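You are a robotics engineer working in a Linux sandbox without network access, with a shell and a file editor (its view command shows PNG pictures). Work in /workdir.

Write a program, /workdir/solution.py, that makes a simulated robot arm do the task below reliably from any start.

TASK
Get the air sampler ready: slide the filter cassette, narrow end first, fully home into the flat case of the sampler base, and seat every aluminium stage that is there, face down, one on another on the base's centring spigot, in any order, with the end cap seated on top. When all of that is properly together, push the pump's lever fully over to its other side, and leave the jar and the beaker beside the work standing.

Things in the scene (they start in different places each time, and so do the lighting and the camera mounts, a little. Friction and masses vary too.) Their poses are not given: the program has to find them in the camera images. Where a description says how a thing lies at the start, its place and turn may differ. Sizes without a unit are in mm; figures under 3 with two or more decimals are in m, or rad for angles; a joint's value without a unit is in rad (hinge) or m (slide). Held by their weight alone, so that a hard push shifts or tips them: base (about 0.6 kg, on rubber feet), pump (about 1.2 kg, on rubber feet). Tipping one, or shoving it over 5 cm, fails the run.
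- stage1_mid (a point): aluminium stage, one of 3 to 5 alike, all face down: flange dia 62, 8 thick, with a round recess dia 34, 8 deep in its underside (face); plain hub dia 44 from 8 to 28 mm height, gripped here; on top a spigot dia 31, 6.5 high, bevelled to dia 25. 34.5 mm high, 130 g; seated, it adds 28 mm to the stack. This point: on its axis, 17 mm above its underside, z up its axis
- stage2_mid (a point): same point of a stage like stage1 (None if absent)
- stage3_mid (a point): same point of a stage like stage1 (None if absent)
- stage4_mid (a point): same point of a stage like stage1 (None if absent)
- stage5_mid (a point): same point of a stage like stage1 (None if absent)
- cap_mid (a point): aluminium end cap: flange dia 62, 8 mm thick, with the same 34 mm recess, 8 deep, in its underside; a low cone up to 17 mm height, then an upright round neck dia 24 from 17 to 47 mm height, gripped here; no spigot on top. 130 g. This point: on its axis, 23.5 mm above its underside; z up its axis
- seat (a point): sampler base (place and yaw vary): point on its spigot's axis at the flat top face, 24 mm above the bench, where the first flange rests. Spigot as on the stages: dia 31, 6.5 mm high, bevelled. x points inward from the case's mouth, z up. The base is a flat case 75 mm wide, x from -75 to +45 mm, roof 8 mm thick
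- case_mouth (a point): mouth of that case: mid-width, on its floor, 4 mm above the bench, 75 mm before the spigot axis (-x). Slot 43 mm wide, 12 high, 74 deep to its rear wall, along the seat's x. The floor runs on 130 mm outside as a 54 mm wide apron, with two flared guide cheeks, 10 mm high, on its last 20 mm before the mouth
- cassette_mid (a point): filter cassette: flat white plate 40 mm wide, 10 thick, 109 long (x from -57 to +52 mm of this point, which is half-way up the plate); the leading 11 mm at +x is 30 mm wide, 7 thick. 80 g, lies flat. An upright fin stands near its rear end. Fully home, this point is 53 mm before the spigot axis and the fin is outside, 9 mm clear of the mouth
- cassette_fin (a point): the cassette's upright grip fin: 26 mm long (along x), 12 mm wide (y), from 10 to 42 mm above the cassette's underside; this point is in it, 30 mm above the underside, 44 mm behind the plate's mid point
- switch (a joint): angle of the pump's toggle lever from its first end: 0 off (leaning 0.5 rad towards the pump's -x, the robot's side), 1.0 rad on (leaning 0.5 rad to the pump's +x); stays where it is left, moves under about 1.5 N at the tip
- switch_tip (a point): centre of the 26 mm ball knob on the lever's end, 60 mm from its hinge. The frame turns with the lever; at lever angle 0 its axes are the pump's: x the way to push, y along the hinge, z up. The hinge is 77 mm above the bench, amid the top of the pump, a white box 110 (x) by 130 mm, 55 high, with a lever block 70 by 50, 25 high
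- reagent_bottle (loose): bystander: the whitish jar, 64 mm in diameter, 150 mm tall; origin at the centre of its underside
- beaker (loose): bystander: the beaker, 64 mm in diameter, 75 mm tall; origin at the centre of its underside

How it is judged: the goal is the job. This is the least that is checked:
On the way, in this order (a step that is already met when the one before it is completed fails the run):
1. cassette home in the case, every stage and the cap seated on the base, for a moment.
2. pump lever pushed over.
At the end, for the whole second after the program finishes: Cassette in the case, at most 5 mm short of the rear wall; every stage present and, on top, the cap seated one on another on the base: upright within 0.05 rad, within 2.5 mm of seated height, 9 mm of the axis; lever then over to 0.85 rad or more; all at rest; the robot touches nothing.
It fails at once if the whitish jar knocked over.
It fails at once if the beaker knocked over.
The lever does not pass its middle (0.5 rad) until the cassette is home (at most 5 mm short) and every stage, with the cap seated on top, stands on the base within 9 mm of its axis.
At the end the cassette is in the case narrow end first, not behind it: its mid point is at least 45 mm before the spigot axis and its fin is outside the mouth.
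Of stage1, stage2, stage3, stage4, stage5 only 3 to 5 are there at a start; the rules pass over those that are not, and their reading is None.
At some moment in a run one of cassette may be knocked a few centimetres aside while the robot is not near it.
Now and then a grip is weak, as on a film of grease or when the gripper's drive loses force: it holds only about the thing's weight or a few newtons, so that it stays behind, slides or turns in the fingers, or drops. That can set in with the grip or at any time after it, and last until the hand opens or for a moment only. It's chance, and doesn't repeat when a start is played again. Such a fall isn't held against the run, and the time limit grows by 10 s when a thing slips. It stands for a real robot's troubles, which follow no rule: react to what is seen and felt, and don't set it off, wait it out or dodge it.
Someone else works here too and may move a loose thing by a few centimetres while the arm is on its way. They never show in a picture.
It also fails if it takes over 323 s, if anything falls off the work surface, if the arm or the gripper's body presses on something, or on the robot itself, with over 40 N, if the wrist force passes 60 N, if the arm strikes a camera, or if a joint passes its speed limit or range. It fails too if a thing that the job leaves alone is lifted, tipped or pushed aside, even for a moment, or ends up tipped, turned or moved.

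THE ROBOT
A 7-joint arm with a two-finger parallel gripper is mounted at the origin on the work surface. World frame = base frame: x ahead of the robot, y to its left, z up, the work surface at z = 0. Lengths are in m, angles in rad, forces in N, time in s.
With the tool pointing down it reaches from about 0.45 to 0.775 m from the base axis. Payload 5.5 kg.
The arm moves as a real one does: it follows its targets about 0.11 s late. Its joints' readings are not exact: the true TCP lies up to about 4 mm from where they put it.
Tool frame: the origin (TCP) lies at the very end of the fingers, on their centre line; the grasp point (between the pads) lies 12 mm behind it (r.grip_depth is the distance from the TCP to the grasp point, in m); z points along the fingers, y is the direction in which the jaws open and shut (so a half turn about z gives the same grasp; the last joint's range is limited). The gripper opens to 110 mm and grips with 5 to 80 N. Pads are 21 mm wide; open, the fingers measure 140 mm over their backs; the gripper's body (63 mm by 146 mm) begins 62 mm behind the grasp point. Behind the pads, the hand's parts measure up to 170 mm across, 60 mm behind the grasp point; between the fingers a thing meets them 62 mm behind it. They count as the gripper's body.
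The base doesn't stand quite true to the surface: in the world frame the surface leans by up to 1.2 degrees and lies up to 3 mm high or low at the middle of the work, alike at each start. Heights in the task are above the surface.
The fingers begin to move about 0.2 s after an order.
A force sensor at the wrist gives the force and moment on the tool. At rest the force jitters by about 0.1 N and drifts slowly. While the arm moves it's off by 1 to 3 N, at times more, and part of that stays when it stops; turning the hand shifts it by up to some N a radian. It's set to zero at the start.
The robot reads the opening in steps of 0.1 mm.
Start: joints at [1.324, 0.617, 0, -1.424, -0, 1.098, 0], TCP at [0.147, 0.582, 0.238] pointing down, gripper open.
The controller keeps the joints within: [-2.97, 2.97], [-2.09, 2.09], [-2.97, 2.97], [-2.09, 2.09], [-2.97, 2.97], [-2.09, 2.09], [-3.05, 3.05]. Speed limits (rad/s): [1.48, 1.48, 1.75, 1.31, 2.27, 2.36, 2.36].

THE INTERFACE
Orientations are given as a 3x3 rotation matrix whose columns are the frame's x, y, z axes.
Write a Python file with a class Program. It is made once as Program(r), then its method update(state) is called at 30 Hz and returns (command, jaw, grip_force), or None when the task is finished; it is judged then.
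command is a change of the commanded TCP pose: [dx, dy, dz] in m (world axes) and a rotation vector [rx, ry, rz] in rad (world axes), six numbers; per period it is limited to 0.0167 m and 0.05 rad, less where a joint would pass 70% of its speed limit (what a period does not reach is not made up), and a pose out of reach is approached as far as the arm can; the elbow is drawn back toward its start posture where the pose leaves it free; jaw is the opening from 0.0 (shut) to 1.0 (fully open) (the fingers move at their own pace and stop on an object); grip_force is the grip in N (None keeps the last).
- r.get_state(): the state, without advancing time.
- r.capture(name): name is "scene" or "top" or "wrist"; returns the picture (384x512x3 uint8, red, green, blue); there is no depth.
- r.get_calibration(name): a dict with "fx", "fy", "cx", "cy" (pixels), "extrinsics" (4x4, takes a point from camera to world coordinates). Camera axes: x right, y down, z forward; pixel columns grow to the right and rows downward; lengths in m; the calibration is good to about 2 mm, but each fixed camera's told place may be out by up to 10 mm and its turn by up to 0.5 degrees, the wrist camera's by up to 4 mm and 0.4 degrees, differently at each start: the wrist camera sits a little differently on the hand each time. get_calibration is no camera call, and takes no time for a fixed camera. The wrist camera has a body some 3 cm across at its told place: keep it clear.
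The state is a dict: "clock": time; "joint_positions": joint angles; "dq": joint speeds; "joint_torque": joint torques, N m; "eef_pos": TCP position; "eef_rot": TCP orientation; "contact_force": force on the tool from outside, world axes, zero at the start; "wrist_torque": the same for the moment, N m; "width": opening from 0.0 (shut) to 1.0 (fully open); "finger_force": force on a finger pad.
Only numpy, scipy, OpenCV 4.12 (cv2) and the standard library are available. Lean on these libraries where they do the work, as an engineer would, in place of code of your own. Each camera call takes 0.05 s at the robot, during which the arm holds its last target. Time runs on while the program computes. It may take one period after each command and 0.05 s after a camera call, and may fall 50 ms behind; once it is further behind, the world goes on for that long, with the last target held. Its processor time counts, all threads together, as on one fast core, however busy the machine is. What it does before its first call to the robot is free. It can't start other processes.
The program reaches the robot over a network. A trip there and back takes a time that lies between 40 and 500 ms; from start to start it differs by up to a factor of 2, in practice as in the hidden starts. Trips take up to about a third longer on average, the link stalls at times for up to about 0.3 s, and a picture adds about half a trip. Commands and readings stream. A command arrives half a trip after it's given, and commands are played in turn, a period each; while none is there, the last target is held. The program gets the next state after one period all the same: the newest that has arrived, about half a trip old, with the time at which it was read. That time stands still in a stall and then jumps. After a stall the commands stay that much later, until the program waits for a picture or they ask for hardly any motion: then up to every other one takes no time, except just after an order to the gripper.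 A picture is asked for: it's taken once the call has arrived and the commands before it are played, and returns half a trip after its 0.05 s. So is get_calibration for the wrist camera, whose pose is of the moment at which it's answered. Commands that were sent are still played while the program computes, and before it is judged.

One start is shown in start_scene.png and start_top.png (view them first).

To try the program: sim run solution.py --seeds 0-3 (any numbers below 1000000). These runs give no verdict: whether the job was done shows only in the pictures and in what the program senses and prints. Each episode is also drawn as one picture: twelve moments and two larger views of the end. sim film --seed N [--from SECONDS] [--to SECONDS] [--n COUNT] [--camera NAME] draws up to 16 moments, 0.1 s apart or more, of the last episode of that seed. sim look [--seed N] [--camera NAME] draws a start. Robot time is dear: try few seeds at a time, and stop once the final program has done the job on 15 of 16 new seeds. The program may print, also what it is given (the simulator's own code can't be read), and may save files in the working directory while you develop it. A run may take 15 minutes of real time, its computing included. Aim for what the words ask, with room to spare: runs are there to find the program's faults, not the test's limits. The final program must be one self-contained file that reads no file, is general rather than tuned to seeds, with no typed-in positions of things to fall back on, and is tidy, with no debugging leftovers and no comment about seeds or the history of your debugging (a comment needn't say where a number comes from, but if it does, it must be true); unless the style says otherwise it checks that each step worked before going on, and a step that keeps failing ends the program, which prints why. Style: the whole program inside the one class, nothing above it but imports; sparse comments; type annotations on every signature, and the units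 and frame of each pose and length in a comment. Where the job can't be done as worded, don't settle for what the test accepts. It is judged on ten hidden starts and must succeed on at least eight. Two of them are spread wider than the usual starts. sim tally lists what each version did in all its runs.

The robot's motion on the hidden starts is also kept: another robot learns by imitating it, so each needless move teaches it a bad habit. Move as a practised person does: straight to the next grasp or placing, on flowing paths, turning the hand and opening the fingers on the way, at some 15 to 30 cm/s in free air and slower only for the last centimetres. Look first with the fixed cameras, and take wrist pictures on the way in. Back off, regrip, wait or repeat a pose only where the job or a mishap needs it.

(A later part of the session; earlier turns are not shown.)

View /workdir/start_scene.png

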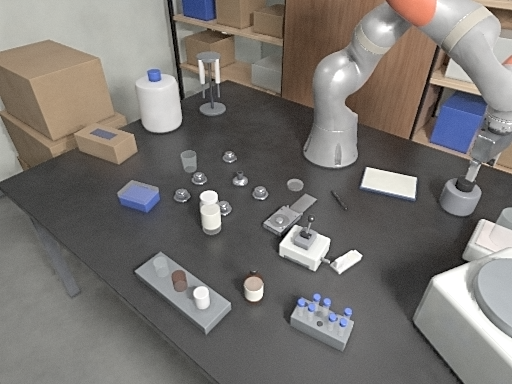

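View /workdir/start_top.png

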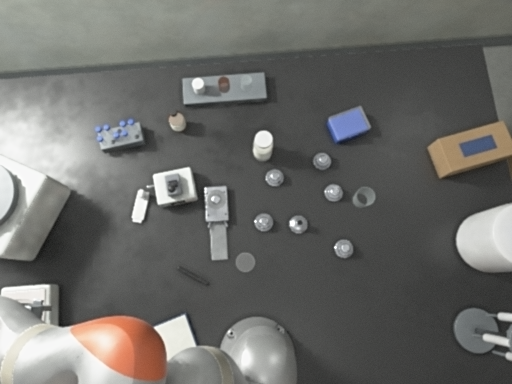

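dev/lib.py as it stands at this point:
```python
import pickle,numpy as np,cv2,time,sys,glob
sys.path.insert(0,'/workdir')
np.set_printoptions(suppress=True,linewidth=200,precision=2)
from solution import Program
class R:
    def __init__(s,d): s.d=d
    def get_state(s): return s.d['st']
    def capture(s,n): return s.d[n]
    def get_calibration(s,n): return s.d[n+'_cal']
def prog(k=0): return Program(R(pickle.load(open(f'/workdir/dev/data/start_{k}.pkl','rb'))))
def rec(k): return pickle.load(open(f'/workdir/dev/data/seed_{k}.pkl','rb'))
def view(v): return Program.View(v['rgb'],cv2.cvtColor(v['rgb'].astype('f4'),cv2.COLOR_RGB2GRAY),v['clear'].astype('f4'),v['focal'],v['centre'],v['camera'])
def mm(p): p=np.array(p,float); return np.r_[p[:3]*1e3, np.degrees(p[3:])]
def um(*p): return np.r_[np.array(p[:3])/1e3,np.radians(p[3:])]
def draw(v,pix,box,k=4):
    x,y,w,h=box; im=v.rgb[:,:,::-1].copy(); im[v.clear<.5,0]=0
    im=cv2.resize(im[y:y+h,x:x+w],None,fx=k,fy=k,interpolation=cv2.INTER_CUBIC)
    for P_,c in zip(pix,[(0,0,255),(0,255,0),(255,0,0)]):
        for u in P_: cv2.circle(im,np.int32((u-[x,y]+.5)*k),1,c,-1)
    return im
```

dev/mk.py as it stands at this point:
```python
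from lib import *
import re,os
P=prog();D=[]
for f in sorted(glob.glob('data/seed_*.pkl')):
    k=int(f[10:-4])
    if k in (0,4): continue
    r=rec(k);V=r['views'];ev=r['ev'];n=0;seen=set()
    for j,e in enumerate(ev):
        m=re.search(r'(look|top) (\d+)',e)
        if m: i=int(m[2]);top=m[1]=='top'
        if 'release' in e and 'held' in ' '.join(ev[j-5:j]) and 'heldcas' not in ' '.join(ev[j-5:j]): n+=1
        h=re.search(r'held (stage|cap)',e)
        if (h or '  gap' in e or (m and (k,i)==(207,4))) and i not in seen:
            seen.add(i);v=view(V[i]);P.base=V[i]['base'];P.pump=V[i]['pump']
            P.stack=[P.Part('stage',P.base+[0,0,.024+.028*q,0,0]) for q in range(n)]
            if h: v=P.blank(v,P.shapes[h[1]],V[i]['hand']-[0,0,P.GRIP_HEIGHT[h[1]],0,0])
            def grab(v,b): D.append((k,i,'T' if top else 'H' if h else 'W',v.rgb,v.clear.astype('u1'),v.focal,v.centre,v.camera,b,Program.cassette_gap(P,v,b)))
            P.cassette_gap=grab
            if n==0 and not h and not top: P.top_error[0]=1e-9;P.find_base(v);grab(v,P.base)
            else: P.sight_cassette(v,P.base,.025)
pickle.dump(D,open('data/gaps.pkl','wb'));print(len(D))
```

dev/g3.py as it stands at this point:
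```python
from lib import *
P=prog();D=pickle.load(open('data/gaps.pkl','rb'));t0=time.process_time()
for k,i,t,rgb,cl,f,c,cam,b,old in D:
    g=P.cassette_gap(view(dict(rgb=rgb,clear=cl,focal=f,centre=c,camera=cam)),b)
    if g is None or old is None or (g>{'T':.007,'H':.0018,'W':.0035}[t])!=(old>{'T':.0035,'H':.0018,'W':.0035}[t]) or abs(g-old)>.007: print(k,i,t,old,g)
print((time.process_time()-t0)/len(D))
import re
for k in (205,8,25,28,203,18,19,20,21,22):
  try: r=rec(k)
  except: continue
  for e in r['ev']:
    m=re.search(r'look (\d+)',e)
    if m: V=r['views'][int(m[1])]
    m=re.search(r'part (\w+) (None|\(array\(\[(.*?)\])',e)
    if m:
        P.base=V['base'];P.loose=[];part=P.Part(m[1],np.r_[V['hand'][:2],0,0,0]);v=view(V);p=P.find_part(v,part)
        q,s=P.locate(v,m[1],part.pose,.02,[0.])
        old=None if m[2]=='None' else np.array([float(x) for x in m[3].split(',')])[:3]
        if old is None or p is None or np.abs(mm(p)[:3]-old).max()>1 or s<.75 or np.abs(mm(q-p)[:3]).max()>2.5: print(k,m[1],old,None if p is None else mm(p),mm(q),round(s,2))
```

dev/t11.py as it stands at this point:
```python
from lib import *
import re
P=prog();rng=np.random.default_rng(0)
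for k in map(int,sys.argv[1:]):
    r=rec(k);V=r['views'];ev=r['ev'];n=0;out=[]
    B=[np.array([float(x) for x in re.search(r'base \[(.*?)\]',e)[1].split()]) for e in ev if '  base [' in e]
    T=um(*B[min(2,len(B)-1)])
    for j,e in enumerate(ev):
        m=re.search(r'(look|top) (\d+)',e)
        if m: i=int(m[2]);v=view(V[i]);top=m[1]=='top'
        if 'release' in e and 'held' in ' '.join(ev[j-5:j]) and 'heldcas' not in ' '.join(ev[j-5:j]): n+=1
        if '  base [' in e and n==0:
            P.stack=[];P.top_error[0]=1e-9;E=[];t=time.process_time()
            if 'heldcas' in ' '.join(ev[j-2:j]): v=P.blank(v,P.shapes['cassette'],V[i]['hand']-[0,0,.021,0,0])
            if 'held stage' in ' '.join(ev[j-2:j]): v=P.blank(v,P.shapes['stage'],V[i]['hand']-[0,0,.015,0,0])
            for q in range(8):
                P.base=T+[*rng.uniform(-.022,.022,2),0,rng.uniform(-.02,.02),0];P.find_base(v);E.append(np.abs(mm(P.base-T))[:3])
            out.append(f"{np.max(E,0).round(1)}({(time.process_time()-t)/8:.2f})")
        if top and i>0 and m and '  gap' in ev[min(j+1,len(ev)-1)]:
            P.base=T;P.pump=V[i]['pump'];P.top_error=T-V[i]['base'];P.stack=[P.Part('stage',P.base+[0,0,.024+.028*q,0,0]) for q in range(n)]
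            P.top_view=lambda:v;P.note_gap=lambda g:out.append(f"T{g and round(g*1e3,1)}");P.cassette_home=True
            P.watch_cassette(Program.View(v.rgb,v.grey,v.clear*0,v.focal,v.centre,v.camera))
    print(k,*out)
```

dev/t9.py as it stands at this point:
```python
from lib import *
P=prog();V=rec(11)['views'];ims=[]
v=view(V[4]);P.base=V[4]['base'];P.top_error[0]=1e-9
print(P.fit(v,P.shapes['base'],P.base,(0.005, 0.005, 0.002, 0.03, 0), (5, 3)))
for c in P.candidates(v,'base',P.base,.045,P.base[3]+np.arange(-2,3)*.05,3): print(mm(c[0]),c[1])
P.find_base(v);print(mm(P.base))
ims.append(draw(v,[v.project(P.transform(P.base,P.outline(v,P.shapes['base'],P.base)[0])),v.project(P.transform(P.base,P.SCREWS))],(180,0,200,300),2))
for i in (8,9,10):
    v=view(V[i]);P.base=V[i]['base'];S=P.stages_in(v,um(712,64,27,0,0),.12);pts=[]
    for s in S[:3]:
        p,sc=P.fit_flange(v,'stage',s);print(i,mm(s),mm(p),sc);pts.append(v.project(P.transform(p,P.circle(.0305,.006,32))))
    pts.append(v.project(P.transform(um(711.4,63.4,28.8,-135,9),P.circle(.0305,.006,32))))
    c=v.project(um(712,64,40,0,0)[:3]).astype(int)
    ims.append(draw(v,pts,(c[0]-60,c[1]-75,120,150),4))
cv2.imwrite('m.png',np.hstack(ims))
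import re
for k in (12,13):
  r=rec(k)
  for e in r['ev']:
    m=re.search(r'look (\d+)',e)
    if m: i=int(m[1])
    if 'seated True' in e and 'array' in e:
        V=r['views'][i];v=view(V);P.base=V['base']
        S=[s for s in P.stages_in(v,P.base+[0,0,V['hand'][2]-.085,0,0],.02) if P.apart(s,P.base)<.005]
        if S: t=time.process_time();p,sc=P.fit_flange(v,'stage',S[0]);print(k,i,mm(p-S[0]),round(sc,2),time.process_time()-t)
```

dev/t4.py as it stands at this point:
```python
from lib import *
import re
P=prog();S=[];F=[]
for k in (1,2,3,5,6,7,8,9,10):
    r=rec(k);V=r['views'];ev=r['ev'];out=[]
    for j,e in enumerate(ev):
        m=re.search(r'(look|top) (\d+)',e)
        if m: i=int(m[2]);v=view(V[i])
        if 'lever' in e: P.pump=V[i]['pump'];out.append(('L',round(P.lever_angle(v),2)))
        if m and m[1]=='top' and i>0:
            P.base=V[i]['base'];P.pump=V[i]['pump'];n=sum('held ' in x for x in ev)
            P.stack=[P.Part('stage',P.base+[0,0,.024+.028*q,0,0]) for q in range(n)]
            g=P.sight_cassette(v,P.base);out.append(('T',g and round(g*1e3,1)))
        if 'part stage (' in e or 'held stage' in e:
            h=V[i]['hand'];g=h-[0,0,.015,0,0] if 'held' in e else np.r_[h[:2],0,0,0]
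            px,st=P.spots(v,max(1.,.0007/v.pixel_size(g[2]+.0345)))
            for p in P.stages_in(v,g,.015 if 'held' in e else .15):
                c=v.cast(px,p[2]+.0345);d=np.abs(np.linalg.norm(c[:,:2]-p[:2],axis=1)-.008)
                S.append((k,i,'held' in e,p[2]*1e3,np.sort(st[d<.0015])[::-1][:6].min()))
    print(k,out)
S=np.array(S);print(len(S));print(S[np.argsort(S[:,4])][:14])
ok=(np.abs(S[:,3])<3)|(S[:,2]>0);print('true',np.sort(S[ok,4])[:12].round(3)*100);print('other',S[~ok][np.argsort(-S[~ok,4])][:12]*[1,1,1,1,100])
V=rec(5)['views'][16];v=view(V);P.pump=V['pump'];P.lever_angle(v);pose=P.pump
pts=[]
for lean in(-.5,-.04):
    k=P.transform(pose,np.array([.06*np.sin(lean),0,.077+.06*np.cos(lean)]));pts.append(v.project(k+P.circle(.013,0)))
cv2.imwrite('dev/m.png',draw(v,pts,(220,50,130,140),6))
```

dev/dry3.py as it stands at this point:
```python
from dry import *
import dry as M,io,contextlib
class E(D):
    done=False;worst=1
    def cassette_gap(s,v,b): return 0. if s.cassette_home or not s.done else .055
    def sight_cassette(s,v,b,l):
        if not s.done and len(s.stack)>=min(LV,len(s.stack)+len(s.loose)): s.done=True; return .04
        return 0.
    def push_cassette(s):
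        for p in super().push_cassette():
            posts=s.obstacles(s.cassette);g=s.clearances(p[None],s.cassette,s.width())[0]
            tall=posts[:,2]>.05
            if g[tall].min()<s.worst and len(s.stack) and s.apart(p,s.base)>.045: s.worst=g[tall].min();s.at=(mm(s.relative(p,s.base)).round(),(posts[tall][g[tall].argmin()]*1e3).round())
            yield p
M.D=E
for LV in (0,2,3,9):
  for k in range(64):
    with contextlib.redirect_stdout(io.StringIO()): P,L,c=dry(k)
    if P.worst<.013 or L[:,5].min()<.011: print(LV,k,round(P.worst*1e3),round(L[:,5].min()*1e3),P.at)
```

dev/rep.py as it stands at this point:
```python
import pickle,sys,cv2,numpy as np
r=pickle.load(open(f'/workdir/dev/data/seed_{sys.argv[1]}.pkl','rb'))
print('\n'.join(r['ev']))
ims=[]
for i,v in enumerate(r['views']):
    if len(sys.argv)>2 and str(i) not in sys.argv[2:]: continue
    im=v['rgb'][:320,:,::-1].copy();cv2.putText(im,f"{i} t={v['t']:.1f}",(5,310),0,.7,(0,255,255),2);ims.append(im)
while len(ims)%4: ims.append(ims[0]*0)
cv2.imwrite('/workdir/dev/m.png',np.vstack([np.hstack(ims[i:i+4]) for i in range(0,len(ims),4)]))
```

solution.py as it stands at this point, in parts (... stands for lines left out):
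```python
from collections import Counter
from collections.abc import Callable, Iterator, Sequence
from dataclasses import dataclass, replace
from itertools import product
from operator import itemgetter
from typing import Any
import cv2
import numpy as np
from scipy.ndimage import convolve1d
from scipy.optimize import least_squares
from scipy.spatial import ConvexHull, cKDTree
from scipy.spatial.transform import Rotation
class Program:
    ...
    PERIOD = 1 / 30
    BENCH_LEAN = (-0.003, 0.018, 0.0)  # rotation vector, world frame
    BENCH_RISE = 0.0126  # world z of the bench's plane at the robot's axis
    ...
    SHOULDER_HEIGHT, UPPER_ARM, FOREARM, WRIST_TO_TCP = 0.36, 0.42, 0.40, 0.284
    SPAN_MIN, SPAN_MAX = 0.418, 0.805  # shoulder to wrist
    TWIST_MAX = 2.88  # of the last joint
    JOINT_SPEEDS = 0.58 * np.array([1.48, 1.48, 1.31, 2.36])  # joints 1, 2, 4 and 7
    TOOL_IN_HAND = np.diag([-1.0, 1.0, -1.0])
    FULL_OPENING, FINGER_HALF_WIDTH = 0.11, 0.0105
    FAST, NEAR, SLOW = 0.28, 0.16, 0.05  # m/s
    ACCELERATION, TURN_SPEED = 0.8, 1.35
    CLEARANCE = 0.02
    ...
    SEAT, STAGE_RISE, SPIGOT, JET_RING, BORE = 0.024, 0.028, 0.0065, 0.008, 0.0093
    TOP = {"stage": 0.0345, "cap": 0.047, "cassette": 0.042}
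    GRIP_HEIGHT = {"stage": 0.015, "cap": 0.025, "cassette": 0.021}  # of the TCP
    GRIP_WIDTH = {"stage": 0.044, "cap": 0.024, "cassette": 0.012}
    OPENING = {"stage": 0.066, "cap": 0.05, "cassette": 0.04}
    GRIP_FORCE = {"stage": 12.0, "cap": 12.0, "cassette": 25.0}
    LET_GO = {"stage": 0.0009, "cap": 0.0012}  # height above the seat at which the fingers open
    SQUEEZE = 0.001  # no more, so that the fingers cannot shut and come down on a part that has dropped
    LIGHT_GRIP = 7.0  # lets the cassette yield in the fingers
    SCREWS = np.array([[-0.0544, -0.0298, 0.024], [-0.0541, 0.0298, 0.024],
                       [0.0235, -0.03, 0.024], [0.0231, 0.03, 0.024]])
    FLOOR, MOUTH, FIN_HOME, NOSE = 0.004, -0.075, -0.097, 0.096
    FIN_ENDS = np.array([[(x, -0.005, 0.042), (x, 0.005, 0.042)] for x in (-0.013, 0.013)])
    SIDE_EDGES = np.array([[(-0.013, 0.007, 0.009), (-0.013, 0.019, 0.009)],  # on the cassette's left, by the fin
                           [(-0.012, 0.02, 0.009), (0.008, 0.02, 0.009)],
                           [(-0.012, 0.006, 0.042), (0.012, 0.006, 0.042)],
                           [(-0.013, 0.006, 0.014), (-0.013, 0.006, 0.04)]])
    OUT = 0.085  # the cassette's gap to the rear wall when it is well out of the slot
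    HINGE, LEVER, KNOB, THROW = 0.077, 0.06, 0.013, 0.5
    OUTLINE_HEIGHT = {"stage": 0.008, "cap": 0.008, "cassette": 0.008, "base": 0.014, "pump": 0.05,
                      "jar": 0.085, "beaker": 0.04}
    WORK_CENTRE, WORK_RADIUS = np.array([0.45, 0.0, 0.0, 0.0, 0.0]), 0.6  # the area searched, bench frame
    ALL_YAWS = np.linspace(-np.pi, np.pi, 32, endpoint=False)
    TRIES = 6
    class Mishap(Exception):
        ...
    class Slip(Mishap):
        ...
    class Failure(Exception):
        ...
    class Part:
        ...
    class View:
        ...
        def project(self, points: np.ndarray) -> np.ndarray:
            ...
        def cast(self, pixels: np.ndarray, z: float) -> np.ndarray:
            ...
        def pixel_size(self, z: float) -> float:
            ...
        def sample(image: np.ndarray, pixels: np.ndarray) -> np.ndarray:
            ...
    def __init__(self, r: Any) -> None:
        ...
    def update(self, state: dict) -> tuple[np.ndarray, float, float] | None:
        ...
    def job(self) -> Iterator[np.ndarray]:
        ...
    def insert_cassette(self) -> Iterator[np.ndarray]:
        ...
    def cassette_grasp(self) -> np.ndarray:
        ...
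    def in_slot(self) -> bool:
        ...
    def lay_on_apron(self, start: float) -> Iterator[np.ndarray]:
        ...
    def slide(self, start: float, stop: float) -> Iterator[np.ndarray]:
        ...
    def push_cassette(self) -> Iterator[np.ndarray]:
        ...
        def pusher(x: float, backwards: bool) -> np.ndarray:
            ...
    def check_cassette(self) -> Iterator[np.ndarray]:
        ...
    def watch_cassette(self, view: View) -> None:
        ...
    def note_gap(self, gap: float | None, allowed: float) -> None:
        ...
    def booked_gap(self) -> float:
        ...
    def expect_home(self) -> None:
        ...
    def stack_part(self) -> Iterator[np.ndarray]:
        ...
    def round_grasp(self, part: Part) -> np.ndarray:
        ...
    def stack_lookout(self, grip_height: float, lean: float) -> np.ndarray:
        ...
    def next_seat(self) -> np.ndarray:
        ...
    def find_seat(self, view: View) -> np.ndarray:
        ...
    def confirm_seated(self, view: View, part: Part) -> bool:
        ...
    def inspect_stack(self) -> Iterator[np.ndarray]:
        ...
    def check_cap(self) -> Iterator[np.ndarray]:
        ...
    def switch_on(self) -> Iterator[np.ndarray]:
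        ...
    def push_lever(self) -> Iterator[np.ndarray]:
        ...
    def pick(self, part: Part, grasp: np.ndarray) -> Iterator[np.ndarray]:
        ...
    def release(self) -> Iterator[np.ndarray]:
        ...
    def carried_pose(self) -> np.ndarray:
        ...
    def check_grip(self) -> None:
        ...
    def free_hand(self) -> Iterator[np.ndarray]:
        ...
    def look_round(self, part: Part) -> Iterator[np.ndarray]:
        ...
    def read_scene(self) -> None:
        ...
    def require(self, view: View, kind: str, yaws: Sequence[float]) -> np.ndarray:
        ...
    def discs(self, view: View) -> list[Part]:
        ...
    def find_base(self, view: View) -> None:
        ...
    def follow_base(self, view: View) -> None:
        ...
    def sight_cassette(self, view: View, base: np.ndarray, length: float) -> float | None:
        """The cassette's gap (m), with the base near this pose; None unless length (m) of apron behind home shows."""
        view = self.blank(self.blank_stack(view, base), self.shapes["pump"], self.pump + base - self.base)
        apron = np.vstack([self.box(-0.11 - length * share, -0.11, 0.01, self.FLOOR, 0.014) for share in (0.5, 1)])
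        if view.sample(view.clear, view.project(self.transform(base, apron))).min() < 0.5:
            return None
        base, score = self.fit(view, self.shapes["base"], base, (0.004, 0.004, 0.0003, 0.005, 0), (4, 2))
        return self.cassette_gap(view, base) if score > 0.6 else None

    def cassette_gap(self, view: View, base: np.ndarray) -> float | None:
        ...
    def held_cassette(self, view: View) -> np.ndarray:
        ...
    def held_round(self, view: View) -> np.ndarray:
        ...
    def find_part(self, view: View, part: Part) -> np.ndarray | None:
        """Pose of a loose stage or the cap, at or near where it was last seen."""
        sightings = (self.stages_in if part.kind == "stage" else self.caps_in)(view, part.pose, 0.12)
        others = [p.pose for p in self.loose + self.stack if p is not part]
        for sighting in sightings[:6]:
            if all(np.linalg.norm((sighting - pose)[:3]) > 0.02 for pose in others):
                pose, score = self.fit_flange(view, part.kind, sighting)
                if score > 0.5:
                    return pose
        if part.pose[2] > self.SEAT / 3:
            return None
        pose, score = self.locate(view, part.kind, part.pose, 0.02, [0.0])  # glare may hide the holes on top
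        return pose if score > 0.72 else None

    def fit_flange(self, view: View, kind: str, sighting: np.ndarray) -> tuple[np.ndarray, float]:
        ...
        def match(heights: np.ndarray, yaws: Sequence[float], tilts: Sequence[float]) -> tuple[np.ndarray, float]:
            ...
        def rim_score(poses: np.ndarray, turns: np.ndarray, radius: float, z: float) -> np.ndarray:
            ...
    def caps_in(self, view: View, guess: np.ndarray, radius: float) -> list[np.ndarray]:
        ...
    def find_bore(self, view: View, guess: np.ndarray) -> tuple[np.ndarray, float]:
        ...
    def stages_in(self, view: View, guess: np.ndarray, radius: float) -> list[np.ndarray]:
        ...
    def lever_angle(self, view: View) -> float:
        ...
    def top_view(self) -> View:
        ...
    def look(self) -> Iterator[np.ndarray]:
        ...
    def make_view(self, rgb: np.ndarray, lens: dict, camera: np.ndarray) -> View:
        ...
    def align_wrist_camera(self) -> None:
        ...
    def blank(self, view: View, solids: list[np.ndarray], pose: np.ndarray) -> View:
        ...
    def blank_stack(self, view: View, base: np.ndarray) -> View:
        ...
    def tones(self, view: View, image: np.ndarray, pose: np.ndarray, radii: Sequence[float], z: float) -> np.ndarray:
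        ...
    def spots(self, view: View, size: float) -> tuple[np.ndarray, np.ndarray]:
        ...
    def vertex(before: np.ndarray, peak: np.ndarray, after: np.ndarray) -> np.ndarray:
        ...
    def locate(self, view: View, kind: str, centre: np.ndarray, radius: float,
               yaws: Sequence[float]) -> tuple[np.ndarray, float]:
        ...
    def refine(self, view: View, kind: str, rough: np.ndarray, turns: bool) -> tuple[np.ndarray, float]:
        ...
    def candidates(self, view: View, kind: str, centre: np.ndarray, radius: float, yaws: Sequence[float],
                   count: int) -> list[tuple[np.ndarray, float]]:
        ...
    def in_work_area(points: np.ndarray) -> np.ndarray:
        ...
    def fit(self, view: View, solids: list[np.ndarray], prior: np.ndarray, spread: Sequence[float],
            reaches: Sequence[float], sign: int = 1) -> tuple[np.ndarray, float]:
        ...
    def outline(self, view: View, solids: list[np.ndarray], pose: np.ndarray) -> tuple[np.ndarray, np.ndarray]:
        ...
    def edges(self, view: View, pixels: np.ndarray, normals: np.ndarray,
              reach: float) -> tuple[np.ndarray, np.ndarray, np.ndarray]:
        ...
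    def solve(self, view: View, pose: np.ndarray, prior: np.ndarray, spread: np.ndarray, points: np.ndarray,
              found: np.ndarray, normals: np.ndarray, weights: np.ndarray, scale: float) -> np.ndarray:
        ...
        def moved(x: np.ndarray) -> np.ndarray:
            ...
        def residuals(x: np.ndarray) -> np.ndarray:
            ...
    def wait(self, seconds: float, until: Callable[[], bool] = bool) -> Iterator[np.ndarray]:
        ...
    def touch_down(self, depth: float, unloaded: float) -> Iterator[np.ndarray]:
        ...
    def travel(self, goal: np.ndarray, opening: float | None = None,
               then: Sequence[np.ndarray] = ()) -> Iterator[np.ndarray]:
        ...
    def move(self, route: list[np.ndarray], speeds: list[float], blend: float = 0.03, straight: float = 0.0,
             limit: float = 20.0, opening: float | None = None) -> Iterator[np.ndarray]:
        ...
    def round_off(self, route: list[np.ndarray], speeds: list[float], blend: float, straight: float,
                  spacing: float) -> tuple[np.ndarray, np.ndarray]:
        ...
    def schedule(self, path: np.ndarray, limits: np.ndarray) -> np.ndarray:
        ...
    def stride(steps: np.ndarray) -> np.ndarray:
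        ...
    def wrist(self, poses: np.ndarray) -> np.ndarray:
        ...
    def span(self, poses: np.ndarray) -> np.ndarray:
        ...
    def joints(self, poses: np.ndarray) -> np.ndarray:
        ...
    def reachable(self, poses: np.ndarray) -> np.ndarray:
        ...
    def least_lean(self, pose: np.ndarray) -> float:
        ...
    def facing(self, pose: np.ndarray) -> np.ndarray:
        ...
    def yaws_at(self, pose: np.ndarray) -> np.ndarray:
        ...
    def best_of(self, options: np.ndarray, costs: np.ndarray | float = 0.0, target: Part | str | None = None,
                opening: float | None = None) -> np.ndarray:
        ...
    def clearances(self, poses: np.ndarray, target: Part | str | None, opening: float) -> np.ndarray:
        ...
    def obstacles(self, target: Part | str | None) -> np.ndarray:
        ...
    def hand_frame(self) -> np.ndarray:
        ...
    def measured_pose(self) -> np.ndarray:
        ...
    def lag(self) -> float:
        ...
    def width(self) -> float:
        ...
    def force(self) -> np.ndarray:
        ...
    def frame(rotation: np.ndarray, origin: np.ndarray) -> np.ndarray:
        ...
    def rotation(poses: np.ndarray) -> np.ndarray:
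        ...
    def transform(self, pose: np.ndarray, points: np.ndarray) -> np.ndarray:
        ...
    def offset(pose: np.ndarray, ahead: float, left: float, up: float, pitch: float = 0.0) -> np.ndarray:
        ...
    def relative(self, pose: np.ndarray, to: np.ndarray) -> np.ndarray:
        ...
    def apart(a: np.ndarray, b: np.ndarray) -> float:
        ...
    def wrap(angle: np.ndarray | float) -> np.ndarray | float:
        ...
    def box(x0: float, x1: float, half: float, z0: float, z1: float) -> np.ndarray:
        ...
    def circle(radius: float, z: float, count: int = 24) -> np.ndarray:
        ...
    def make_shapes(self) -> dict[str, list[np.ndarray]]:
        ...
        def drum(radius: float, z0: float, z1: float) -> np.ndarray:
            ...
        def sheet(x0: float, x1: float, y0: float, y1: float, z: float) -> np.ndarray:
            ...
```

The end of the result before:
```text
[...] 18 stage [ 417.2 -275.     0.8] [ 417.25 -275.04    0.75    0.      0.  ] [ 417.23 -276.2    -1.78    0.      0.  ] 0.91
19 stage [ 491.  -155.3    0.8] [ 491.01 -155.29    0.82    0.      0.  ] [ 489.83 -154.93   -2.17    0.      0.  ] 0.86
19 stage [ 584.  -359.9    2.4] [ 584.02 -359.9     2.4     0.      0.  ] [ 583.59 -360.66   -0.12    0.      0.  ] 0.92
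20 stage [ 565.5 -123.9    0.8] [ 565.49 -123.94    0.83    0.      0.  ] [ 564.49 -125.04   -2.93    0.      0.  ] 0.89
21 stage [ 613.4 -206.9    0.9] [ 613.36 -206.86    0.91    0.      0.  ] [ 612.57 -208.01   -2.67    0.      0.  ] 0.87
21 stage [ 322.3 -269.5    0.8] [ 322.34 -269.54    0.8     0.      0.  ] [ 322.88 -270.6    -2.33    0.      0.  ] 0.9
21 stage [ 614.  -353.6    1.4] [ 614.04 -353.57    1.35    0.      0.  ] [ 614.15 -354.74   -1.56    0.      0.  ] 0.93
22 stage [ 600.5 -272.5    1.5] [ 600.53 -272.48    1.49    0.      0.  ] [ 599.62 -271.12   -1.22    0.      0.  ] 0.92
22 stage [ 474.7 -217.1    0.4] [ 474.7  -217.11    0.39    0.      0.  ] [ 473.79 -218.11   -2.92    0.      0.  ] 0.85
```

```bash
cd /workdir; sed -i 's/        return pose if score > 0.72 else None/        return pose * [1, 1, 0, 1, 1] if score > 0.72 else None/' solution.py; cd dev; cat > g4.py <<'P'
from lib import *
import re
P=prog();S=[];C=[]
for f in sorted(glob.glob('data/seed_*.pkl')):
    k=int(f[10:-4]);r=rec(k)
    if k in(0,4): continue
    for e in r['ev']:
        m=re.search(r'look (\d+)',e)
        if m: i=int(m[1]);V=r['views'][i]
        if 'held stage' in e: g=V['hand']-[0,0,.015,0,0];t='held'
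        elif 'seated True' in e and 'array' in e:
            n=round((V['hand'][2]-.1075+.028)/.028);g=V['base']+[0,0,.024+.028*(n-1),0,0];t='seat'
        elif 'part stage' in e: g=np.r_[V['hand'][:2],0,0,0];t='part'
        elif 'seated True' in e: C.append(float(e.split()[-1]));continue
        else: continue
        v=view(V);ps=P.stages_in(v,g,.02)
        if not ps: continue
        p=ps[0];px,st=P.spots(v,max(1.,.0007/v.pixel_size(g[2]+.0345)));c=v.cast(px,p[2]+.0345);d=np.abs(np.linalg.norm(c[:,:2]-p[:2],axis=1)-.008)
        S.append((t,np.sort(st[d<.0015])[::-1][:6].min(),k,i))
for t in('held','seat','part'):
    q=sorted(s[1:] for s in S if s[0]==t);print(t,len(q),[(round(float(a),3),b,c) for a,b,c in q[:8]])
print(np.sort(C)[:6])
P
python3 g4.py
```

```text
held 133 [(0.227, 14, 12), (0.233, 9, 10), (0.239, 14, 10), (0.25, 14, 14), (0.255, 16, 7), (0.258, 9, 7), (0.266, 16, 5), (0.267, 208, 5)]
seat 136 [(0.117, 33, 7), (0.127, 9, 14), (0.129, 20, 11), (0.145, 14, 16), (0.146, 15, 9), (0.147, 1, 9), (0.15, 9, 10), (0.151, 7, 16)]
part 139 [(0.019, 205, 11), (0.019, 205, 19), (0.021, 205, 9), (0.022, 205, 15), (0.046, 24, 8), (0.047, 10, 9), (0.048, 8, 8), (0.052, 2, 12)]
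[0.85 0.85 0.86 0.87 0.88 0.89]
```

```bash
cd /workdir/dev; python3 dry3.py | wc -l; sed 's/else .055/else 0./; s/(0,2,3,9)/(9,)/; s/range(64)/range(3)/; s/with contextlib.redirect_stdout(io.StringIO()): //' dry3.py > dry4.py; python3 dry4.py; cd ..; sim run solution.py --seeds 300-305 | grep -v -e drawn -e printed
```

```text
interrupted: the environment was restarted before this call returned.
```

Call bash:
```json
{"restart": true}
```

```bash
cd /workdir; pgrep -af "sim run|dry" ; python3 -m pyflakes solution.py; wc -l solution.py; grep -n "false_alarm\|\[1, 1, 0, 1, 1\]" solution.py; timeout 20 sim tally | tail -12; ls -lt --time-style=full-iso pics | head -14
```

```text
1371 solution.py
123:        self.false_alarm = np.inf  # a reading of the cassette's gap (m) that a close look has refuted
278:            self.false_alarm = alarm
319:        if gap is not None and abs(gap - self.false_alarm) > 0.002:
735:        return pose * [1, 1, 0, 1, 1] if score > 0.72 else None
version 11, dev/dbg.py: 3 runs, on seeds 11-13; peak wrist force 30 N, highest fall 104 mm, largest shift of a thing to be left alone 0 mm
version 12, dev/dbg.py: 1 runs, on seeds 11; peak wrist force 24 N, highest fall 86 mm, largest shift of a thing to be left alone 29 mm
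version 13, dev/dbg.py: 4 runs, on seeds 14-17; peak wrist force 19 N, highest fall 0 mm, largest shift of a thing to be left alone 0 mm
version 14, dev/dbg.py: 6 runs, on seeds 18-23; peak wrist force 28 N, highest fall 0 mm, largest shift of a thing to be left alone 0 mm
version 15, dev/dbg.py: 6 runs, on seeds 24-29; peak wrist force 71 N, highest fall 50 mm, largest shift of a thing to be left alone 0 mm
version 16, dev/dbg.py: 3 runs, on seeds 27,33,41; peak wrist force 15 N, highest fall 0 mm, largest shift of a thing to be left alone 0 mm
version 17, solution.py: 10 runs, on seeds 100-109; peak wrist force 73 N, highest fall 1 mm, largest shift of a thing to be left alone 0 mm
version 18, dev/dbg.py: 1 runs, on seeds 104; peak wrist force 104 N, highest fall 0 mm, largest shift of a thing to be left alone 0 mm
version 19, dev/dbg.py: 3 runs, on seeds 24,28,104; peak wrist force 15 N, highest fall 0 mm, largest shift of a thing to be left alone 0 mm
version 20, solution.py: 11 runs, on seeds 200-210; peak wrist force 15 N, highest fall 51 mm, largest shift of a thing to be left alone 0 mm
version 21, dev/dbg.py: 3 runs, on seeds 205,207-208; peak wrist force 26 N, highest fall 0 mm, largest shift of a thing to be left alone 0 mm
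The program as it stands hasn't run.
total 153868
-rw-r--r-- 1 agent agent 1950803 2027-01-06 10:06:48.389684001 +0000 film_136_208.png
-rw-r--r-- 1 agent agent 1928057 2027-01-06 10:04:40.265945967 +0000 film_135_207.png
-rw-r--r-- 1 agent agent 1922641 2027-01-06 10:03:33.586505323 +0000 film_134_205.png
-rw-r--r-- 1 agent agent 1257644 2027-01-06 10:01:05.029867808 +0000 part_9_208.png
-rw-r--r-- 1 agent agent 1302383 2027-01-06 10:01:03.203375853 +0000 part_8_207.png
-rw-r--r-- 1 agent agent 1888265 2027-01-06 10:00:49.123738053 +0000 film_133_210.png
-rw-r--r-- 1 agent agent 1861924 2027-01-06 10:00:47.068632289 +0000 film_133_209.png
-rw-r--r-- 1 agent agent 1912962 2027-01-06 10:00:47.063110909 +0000 film_133_208.png
-rw-r--r-- 1 agent agent 1953293 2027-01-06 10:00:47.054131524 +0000 film_133_207.png
-rw-r--r-- 1 agent agent 1966363 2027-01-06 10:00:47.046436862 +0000 film_133_206.png
-rw-r--r-- 1 agent agent  944329 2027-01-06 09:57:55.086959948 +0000 part_7_205.png
-rw-r--r-- 1 agent agent 1953966 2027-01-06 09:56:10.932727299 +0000 film_128_205.png
-rw-r--r-- 1 agent agent 1936924 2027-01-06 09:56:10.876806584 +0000 film_128_204.png
```

```bash
cd /workdir; python3 - <<'P'
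s=open('dev/dbg.py').read();open('dev/v20.py','w').write(s[:s.index('\nimport pickle, time')])
P
cp solution.py dev/v22.py; wc -l dev/v20.py; timeout 290 sim run solution.py --seeds 300-307 > dev/f1.txt 2>&1; grep -v -e drawn -e printed dev/f1.txt
```

```text
1355 dev/v20.py
seed 300: ran (50.88 s, 0.47 s of it while the program computed)
  peaks (forces smoothed over 0.04 s; joint_speed as a share of its limit): {'wrist_N': 13.51, 'joint_speed': 0.58}; upsets: ['cassette was moved 15 mm at 2.8 s']
    Done: cassette home, 3 stages and the cap seated, pump on
seed 301: ran (54.14 s, 0.54 s of it while the program computed)
  peaks (forces smoothed over 0.04 s; joint_speed as a share of its limit): {'wrist_N': 14.92, 'joint_speed': 0.58}; upsets: ['cassette was moved 23 mm at 2.4 s']
    Done: cassette home, 4 stages and the cap seated, pump on
seed 302: ran (66.19 s, 0.49 s of it while the program computed)
  peaks (forces smoothed over 0.04 s; joint_speed as a share of its limit): {'wrist_N': 5.45, 'joint_speed': 0.56}; upsets: ['cassette was moved 35 mm at 2.3 s']
    stack_part: the stage slipped from the fingers
    Done: cassette home, 5 stages and the cap seated, pump on
seed 303: ran (65.08 s, 0.47 s of it while the program computed)
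  peaks (forces smoothed over 0.04 s; joint_speed as a share of its limit): {'wrist_N': 12.86, 'joint_speed': 0.58}; upsets: ['cassette knocked at 57.9 s']
    Done: cassette home, 5 stages and the cap seated, pump on
seed 304: ran (64.14 s, 0.54 s of it while the program computed)
  peaks (forces smoothed over 0.04 s; joint_speed as a share of its limit): {'wrist_N': 14.7, 'joint_speed': 0.56}
    Done: cassette home, 5 stages and the cap seated, pump on
seed 305: ran (52.27 s, 0.39 s of it while the program computed)
  peaks (forces smoothed over 0.04 s; joint_speed as a share of its limit): {'wrist_N': 13.77, 'joint_speed': 0.57}; upsets: ['cassette was moved 32 mm at 1.9 s', 'cassette knocked at 18.5 s']
    Done: cassette home, 4 stages and the cap seated, pump on
seed 306: ran (47.4 s, 0.47 s of it while the program computed)
  peaks (forces smoothed over 0.04 s; joint_speed as a share of its limit): {'wrist_N': 13.94, 'joint_speed': 0.58}; upsets: ['cassette was moved 31 mm at 2.5 s']
    Done: cassette home, 3 stages and the cap seated, pump on
seed 307: ran (68.77 s, 0.65 s of it while the program computed)
  peaks (forces smoothed over 0.04 s; joint_speed as a share of its limit): {'wrist_N': 14.65, 'joint_speed': 0.58}
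    Done: cassette home, 5 stages and the cap seated, pump on
8 run
```

```bash
cd /workdir; timeout 300 sim run solution.py --seeds 308-315 > dev/f2.txt 2>&1; grep -v -e drawn -e printed dev/f2.txt; python3 - <<'P'
import cv2,glob,numpy as np
ims=[]
for s in range(300,316):
    f=sorted(glob.glob(f'/workdir/pics/film_*_{s}.png'))
    if not f: continue
    im=cv2.imread(f[-1]);t=cv2.resize(im[675+140:675+340,600+180:600+460],(336,240),interpolation=cv2.INTER_CUBIC);w=cv2.resize(im[675:675+300,200:400],(160,240))
    x=np.hstack([t,w]);cv2.putText(x,str(s),(4,22),0,.8,(0,255,255),2);ims.append(x)
while len(ims)%4: ims.append(ims[0]*0)
cv2.imwrite('/workdir/dev/m.png',np.vstack([np.hstack(ims[i:i+4]) for i in range(0,len(ims),4)]))
P
cmp solution.py dev/v22.py; timeout 20 sim tally | tail -2; grep -n -i "seed\|debug\|pickle\|open(" solution.py
```

View /workdir/dev/m.png

```text
seed 308: ran (63.13 s, 0.61 s of it while the program computed)
  peaks (forces smoothed over 0.04 s; joint_speed as a share of its limit): {'wrist_N': 29.17, 'joint_speed': 0.58}; upsets: ['cassette was moved 21 mm at 2.3 s', 'cassette knocked at 13.8 s']
    Done: cassette home, 4 stages and the cap seated, pump on
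seed 309: ran (57.31 s, 0.61 s of it while the program computed)
  peaks (forces smoothed over 0.04 s; joint_speed as a share of its limit): {'wrist_N': 12.79, 'joint_speed': 0.55}; upsets: ['cassette knocked at 17.1 s']
    Done: cassette home, 3 stages and the cap seated, pump on
seed 310: ran (98.28 s, 0.8 s of it while the program computed)
  peaks (forces smoothed over 0.04 s; joint_speed as a share of its limit): {'wrist_N': 13.99, 'joint_speed': 0.58}
    switch_on: the cassette looks 78 mm short of home
    insert_cassette: the cassette was not where it was expected
    insert_cassette: the cassette was not where it was expected
    insert_cassette: the cassette was not where it was expected
    insert_cassette: the cassette was not where it was expected
    insert_cassette: the cassette was not where it was expected
    insert_cassette: the cassette was not where it was expected
    Stopped: insert_cassette failed 6 times: the cassette was not where it was expected
seed 311: ran (62.78 s, 0.47 s of it while the program computed)
  peaks (forces smoothed over 0.04 s; joint_speed as a share of its limit): {'wrist_N': 13.44, 'joint_speed': 0.57}; upsets: ['cassette knocked at 45.9 s']
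    Done: cassette home, 4 stages and the cap seated, pump on
seed 312: ran (75.55 s, 0.7 s of it while the program computed)
  peaks (forces smoothed over 0.04 s; joint_speed as a share of its limit): {'wrist_N': 13.73, 'joint_speed': 0.58}; upsets: ['cassette was moved 31 mm at 2.7 s', 'cassette knocked at 13.1 s']
    stack_part: the stage slipped from the fingers
    Done: cassette home, 5 stages and the cap seated, pump on
seed 313: ran (47.93 s, 0.29 s of it while the program computed)
  peaks (forces smoothed over 0.04 s; joint_speed as a share of its limit): {'wrist_N': 27.47, 'joint_speed': 0.56}; upsets: ['cassette was moved 16 mm at 2.0 s', 'cassette knocked at 27.9 s']
    Done: cassette home, 3 stages and the cap seated, pump on
seed 314: ran (53.39 s, 0.46 s of it while the program computed)
  peaks (forces smoothed over 0.04 s; joint_speed as a share of its limit): {'wrist_N': 13.84, 'joint_speed': 0.58}; upsets: ['cassette was moved 18 mm at 2.4 s', 'cassette knocked at 34.2 s']
    Done: cassette home, 3 stages and the cap seated, pump on
version 21, dev/dbg.py: 3 runs, on seeds 205,207-208; peak wrist force 26 N, highest fall 0 mm, largest shift of a thing to be left alone 0 mm
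version 22, solution.py as it stands: 16 runs, on seeds 300-315; peak wrist force 29 N, highest fall 32 mm, largest shift of a thing to be left alone 0 mm
```

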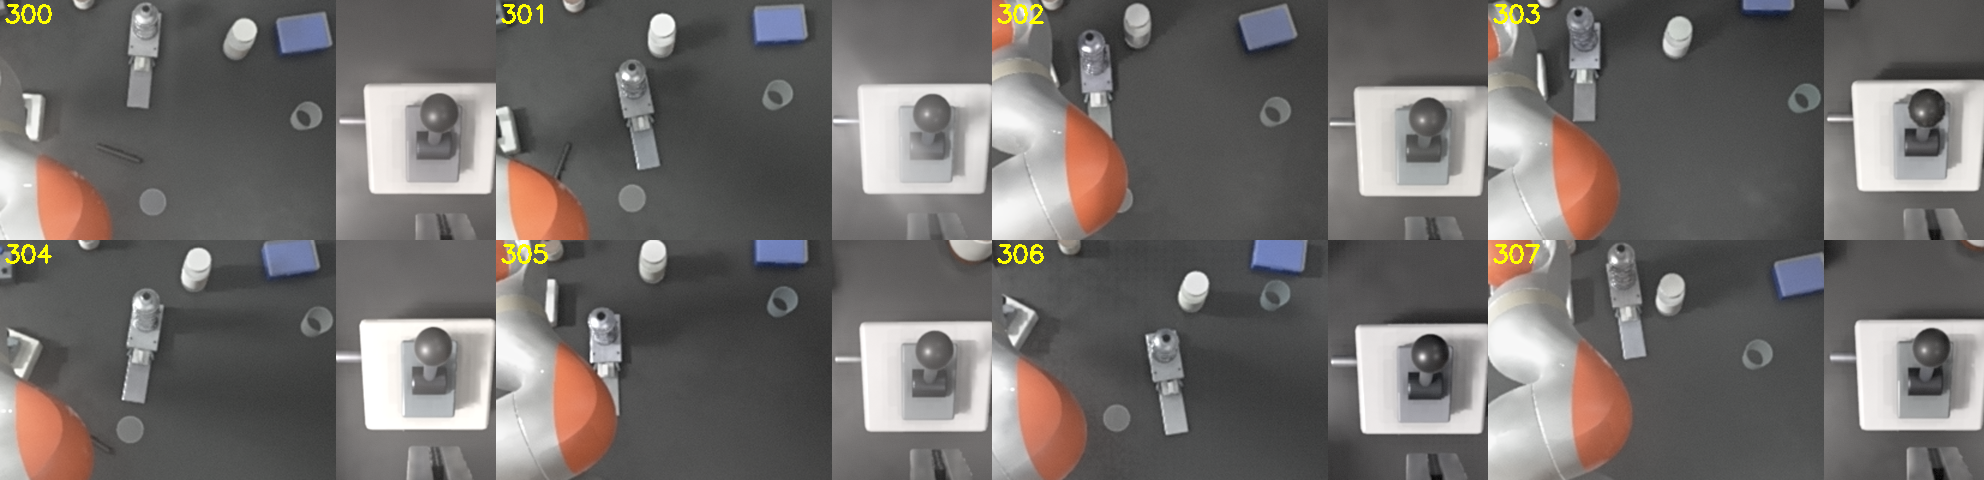

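```bash
cd /workdir; tail -4 dev/f2.txt; timeout 25 sim film --seed 315 --from 40 --n 8 --camera top; python3 - <<'P'
s=open('solution.py').read()
a='''        return self.cassette_gap(view, base) if score > 0.6 else None
'''
assert s.count(a)==1
s=s.replace(a,'''        gap = self.cassette_gap(view, base) if score > 0.6 else None
        return None if gap is None else min(gap, 0.07)  # only a close look may rule it out of the slot
''')
open('dev/v23.py','w').write(s)
P
python3 -m pyflakes dev/v23.py
(timeout 170 sim run dev/v23.py --seeds 310-310 > dev/f3.txt 2>&1 &  timeout 170 sim run dev/v23.py --seeds 315-315 > dev/f4.txt 2>&1 & wait); cat dev/f3.txt dev/f4.txt
```

```text
seed 314: ran (53.39 s, 0.46 s of it while the program computed)
  peaks (forces smoothed over 0.04 s; joint_speed as a share of its limit): {'wrist_N': 13.84, 'joint_speed': 0.58}; upsets: ['cassette was moved 18 mm at 2.4 s', 'cassette knocked at 34.2 s']
  printed:
    Done: cassette home, 3 stages and the cap seated, pump on
picture: /workdir/pics/part_10_315.png
seed 310: ran (67.77 s, 0.52 s of it while the program computed)
  peaks (forces smoothed over 0.04 s; joint_speed as a share of its limit): {'wrist_N': 14.01, 'joint_speed': 0.58}
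  printed:
    Done: cassette home, 5 stages and the cap seated, pump on
seed 310 drawn, picture: /workdir/pics/film_154_310.png
1 run
seed 315: ran (65.21 s, 0.39 s of it while the program computed)
  peaks (forces smoothed over 0.04 s; joint_speed as a share of its limit): {'wrist_N': 13.72, 'joint_speed': 0.58}; upsets: ['cassette knocked at 20.4 s']
  printed:
    Done: cassette home, 5 stages and the cap seated, pump on
seed 315 drawn, picture: /workdir/pics/film_153_315.png
1 run
```

View /workdir/pics/part_10_315.png

```bash
cd /workdir; cp dev/v23.py solution.py; diff dev/v22.py solution.py; python3 -c "import solution" && echo ok; awk 'length>120' solution.py; grep -n -i "seed\|debug\|pickle" solution.py; timeout 15 sim tally | tail -2
```

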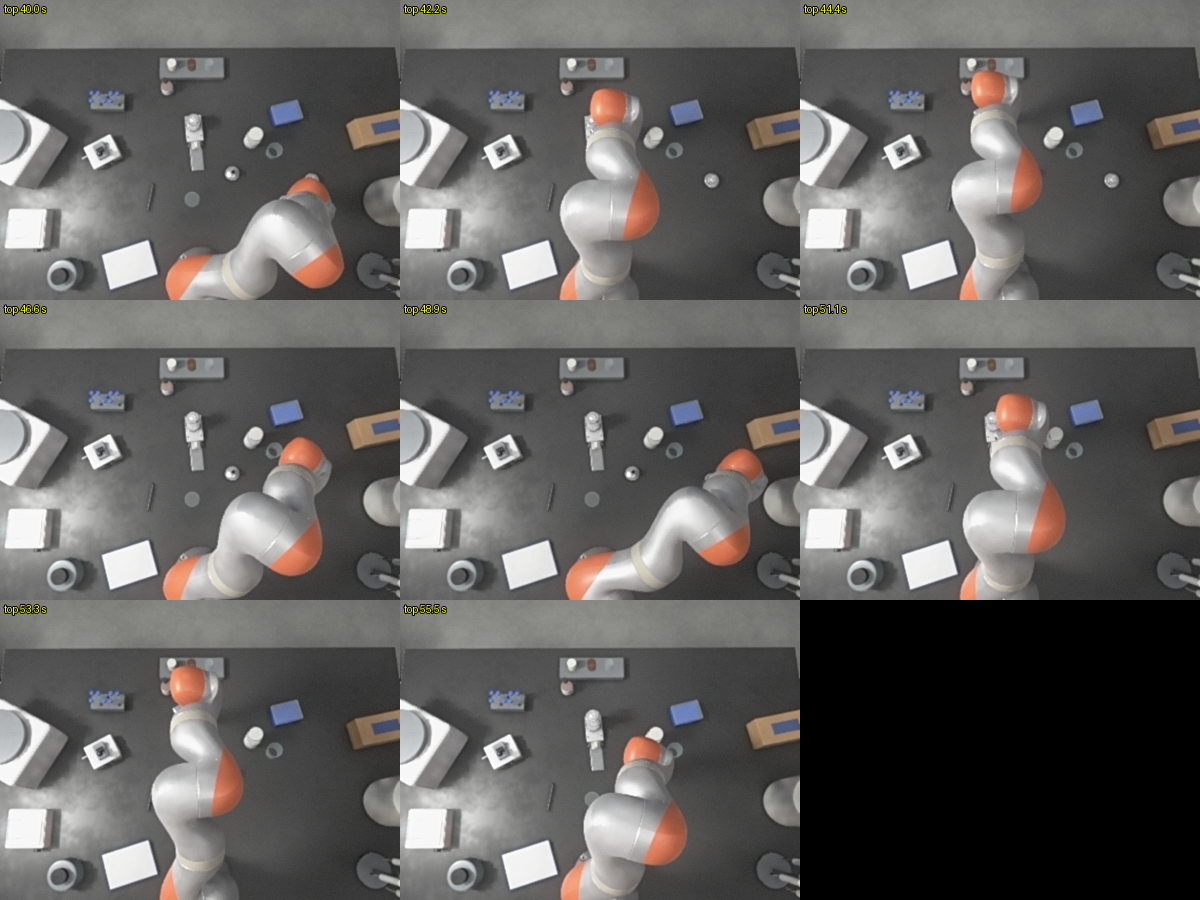

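```text
662c662,663
<         return self.cassette_gap(view, base) if score > 0.6 else None
---
>         gap = self.cassette_gap(view, base) if score > 0.6 else None
>         return None if gap is None else min(gap, 0.07)  # only a close look may rule it out of the slot
ok
version 22, solution.py: 16 runs, on seeds 300-315; peak wrist force 29 N, highest fall 32 mm, largest shift of a thing to be left alone 0 mm
version 23, dev/v23.py as it stands: 2 runs, on seeds 310,315; peak wrist force 14 N, highest fall 1 mm, largest shift of a thing to be left alone 0 mm
```

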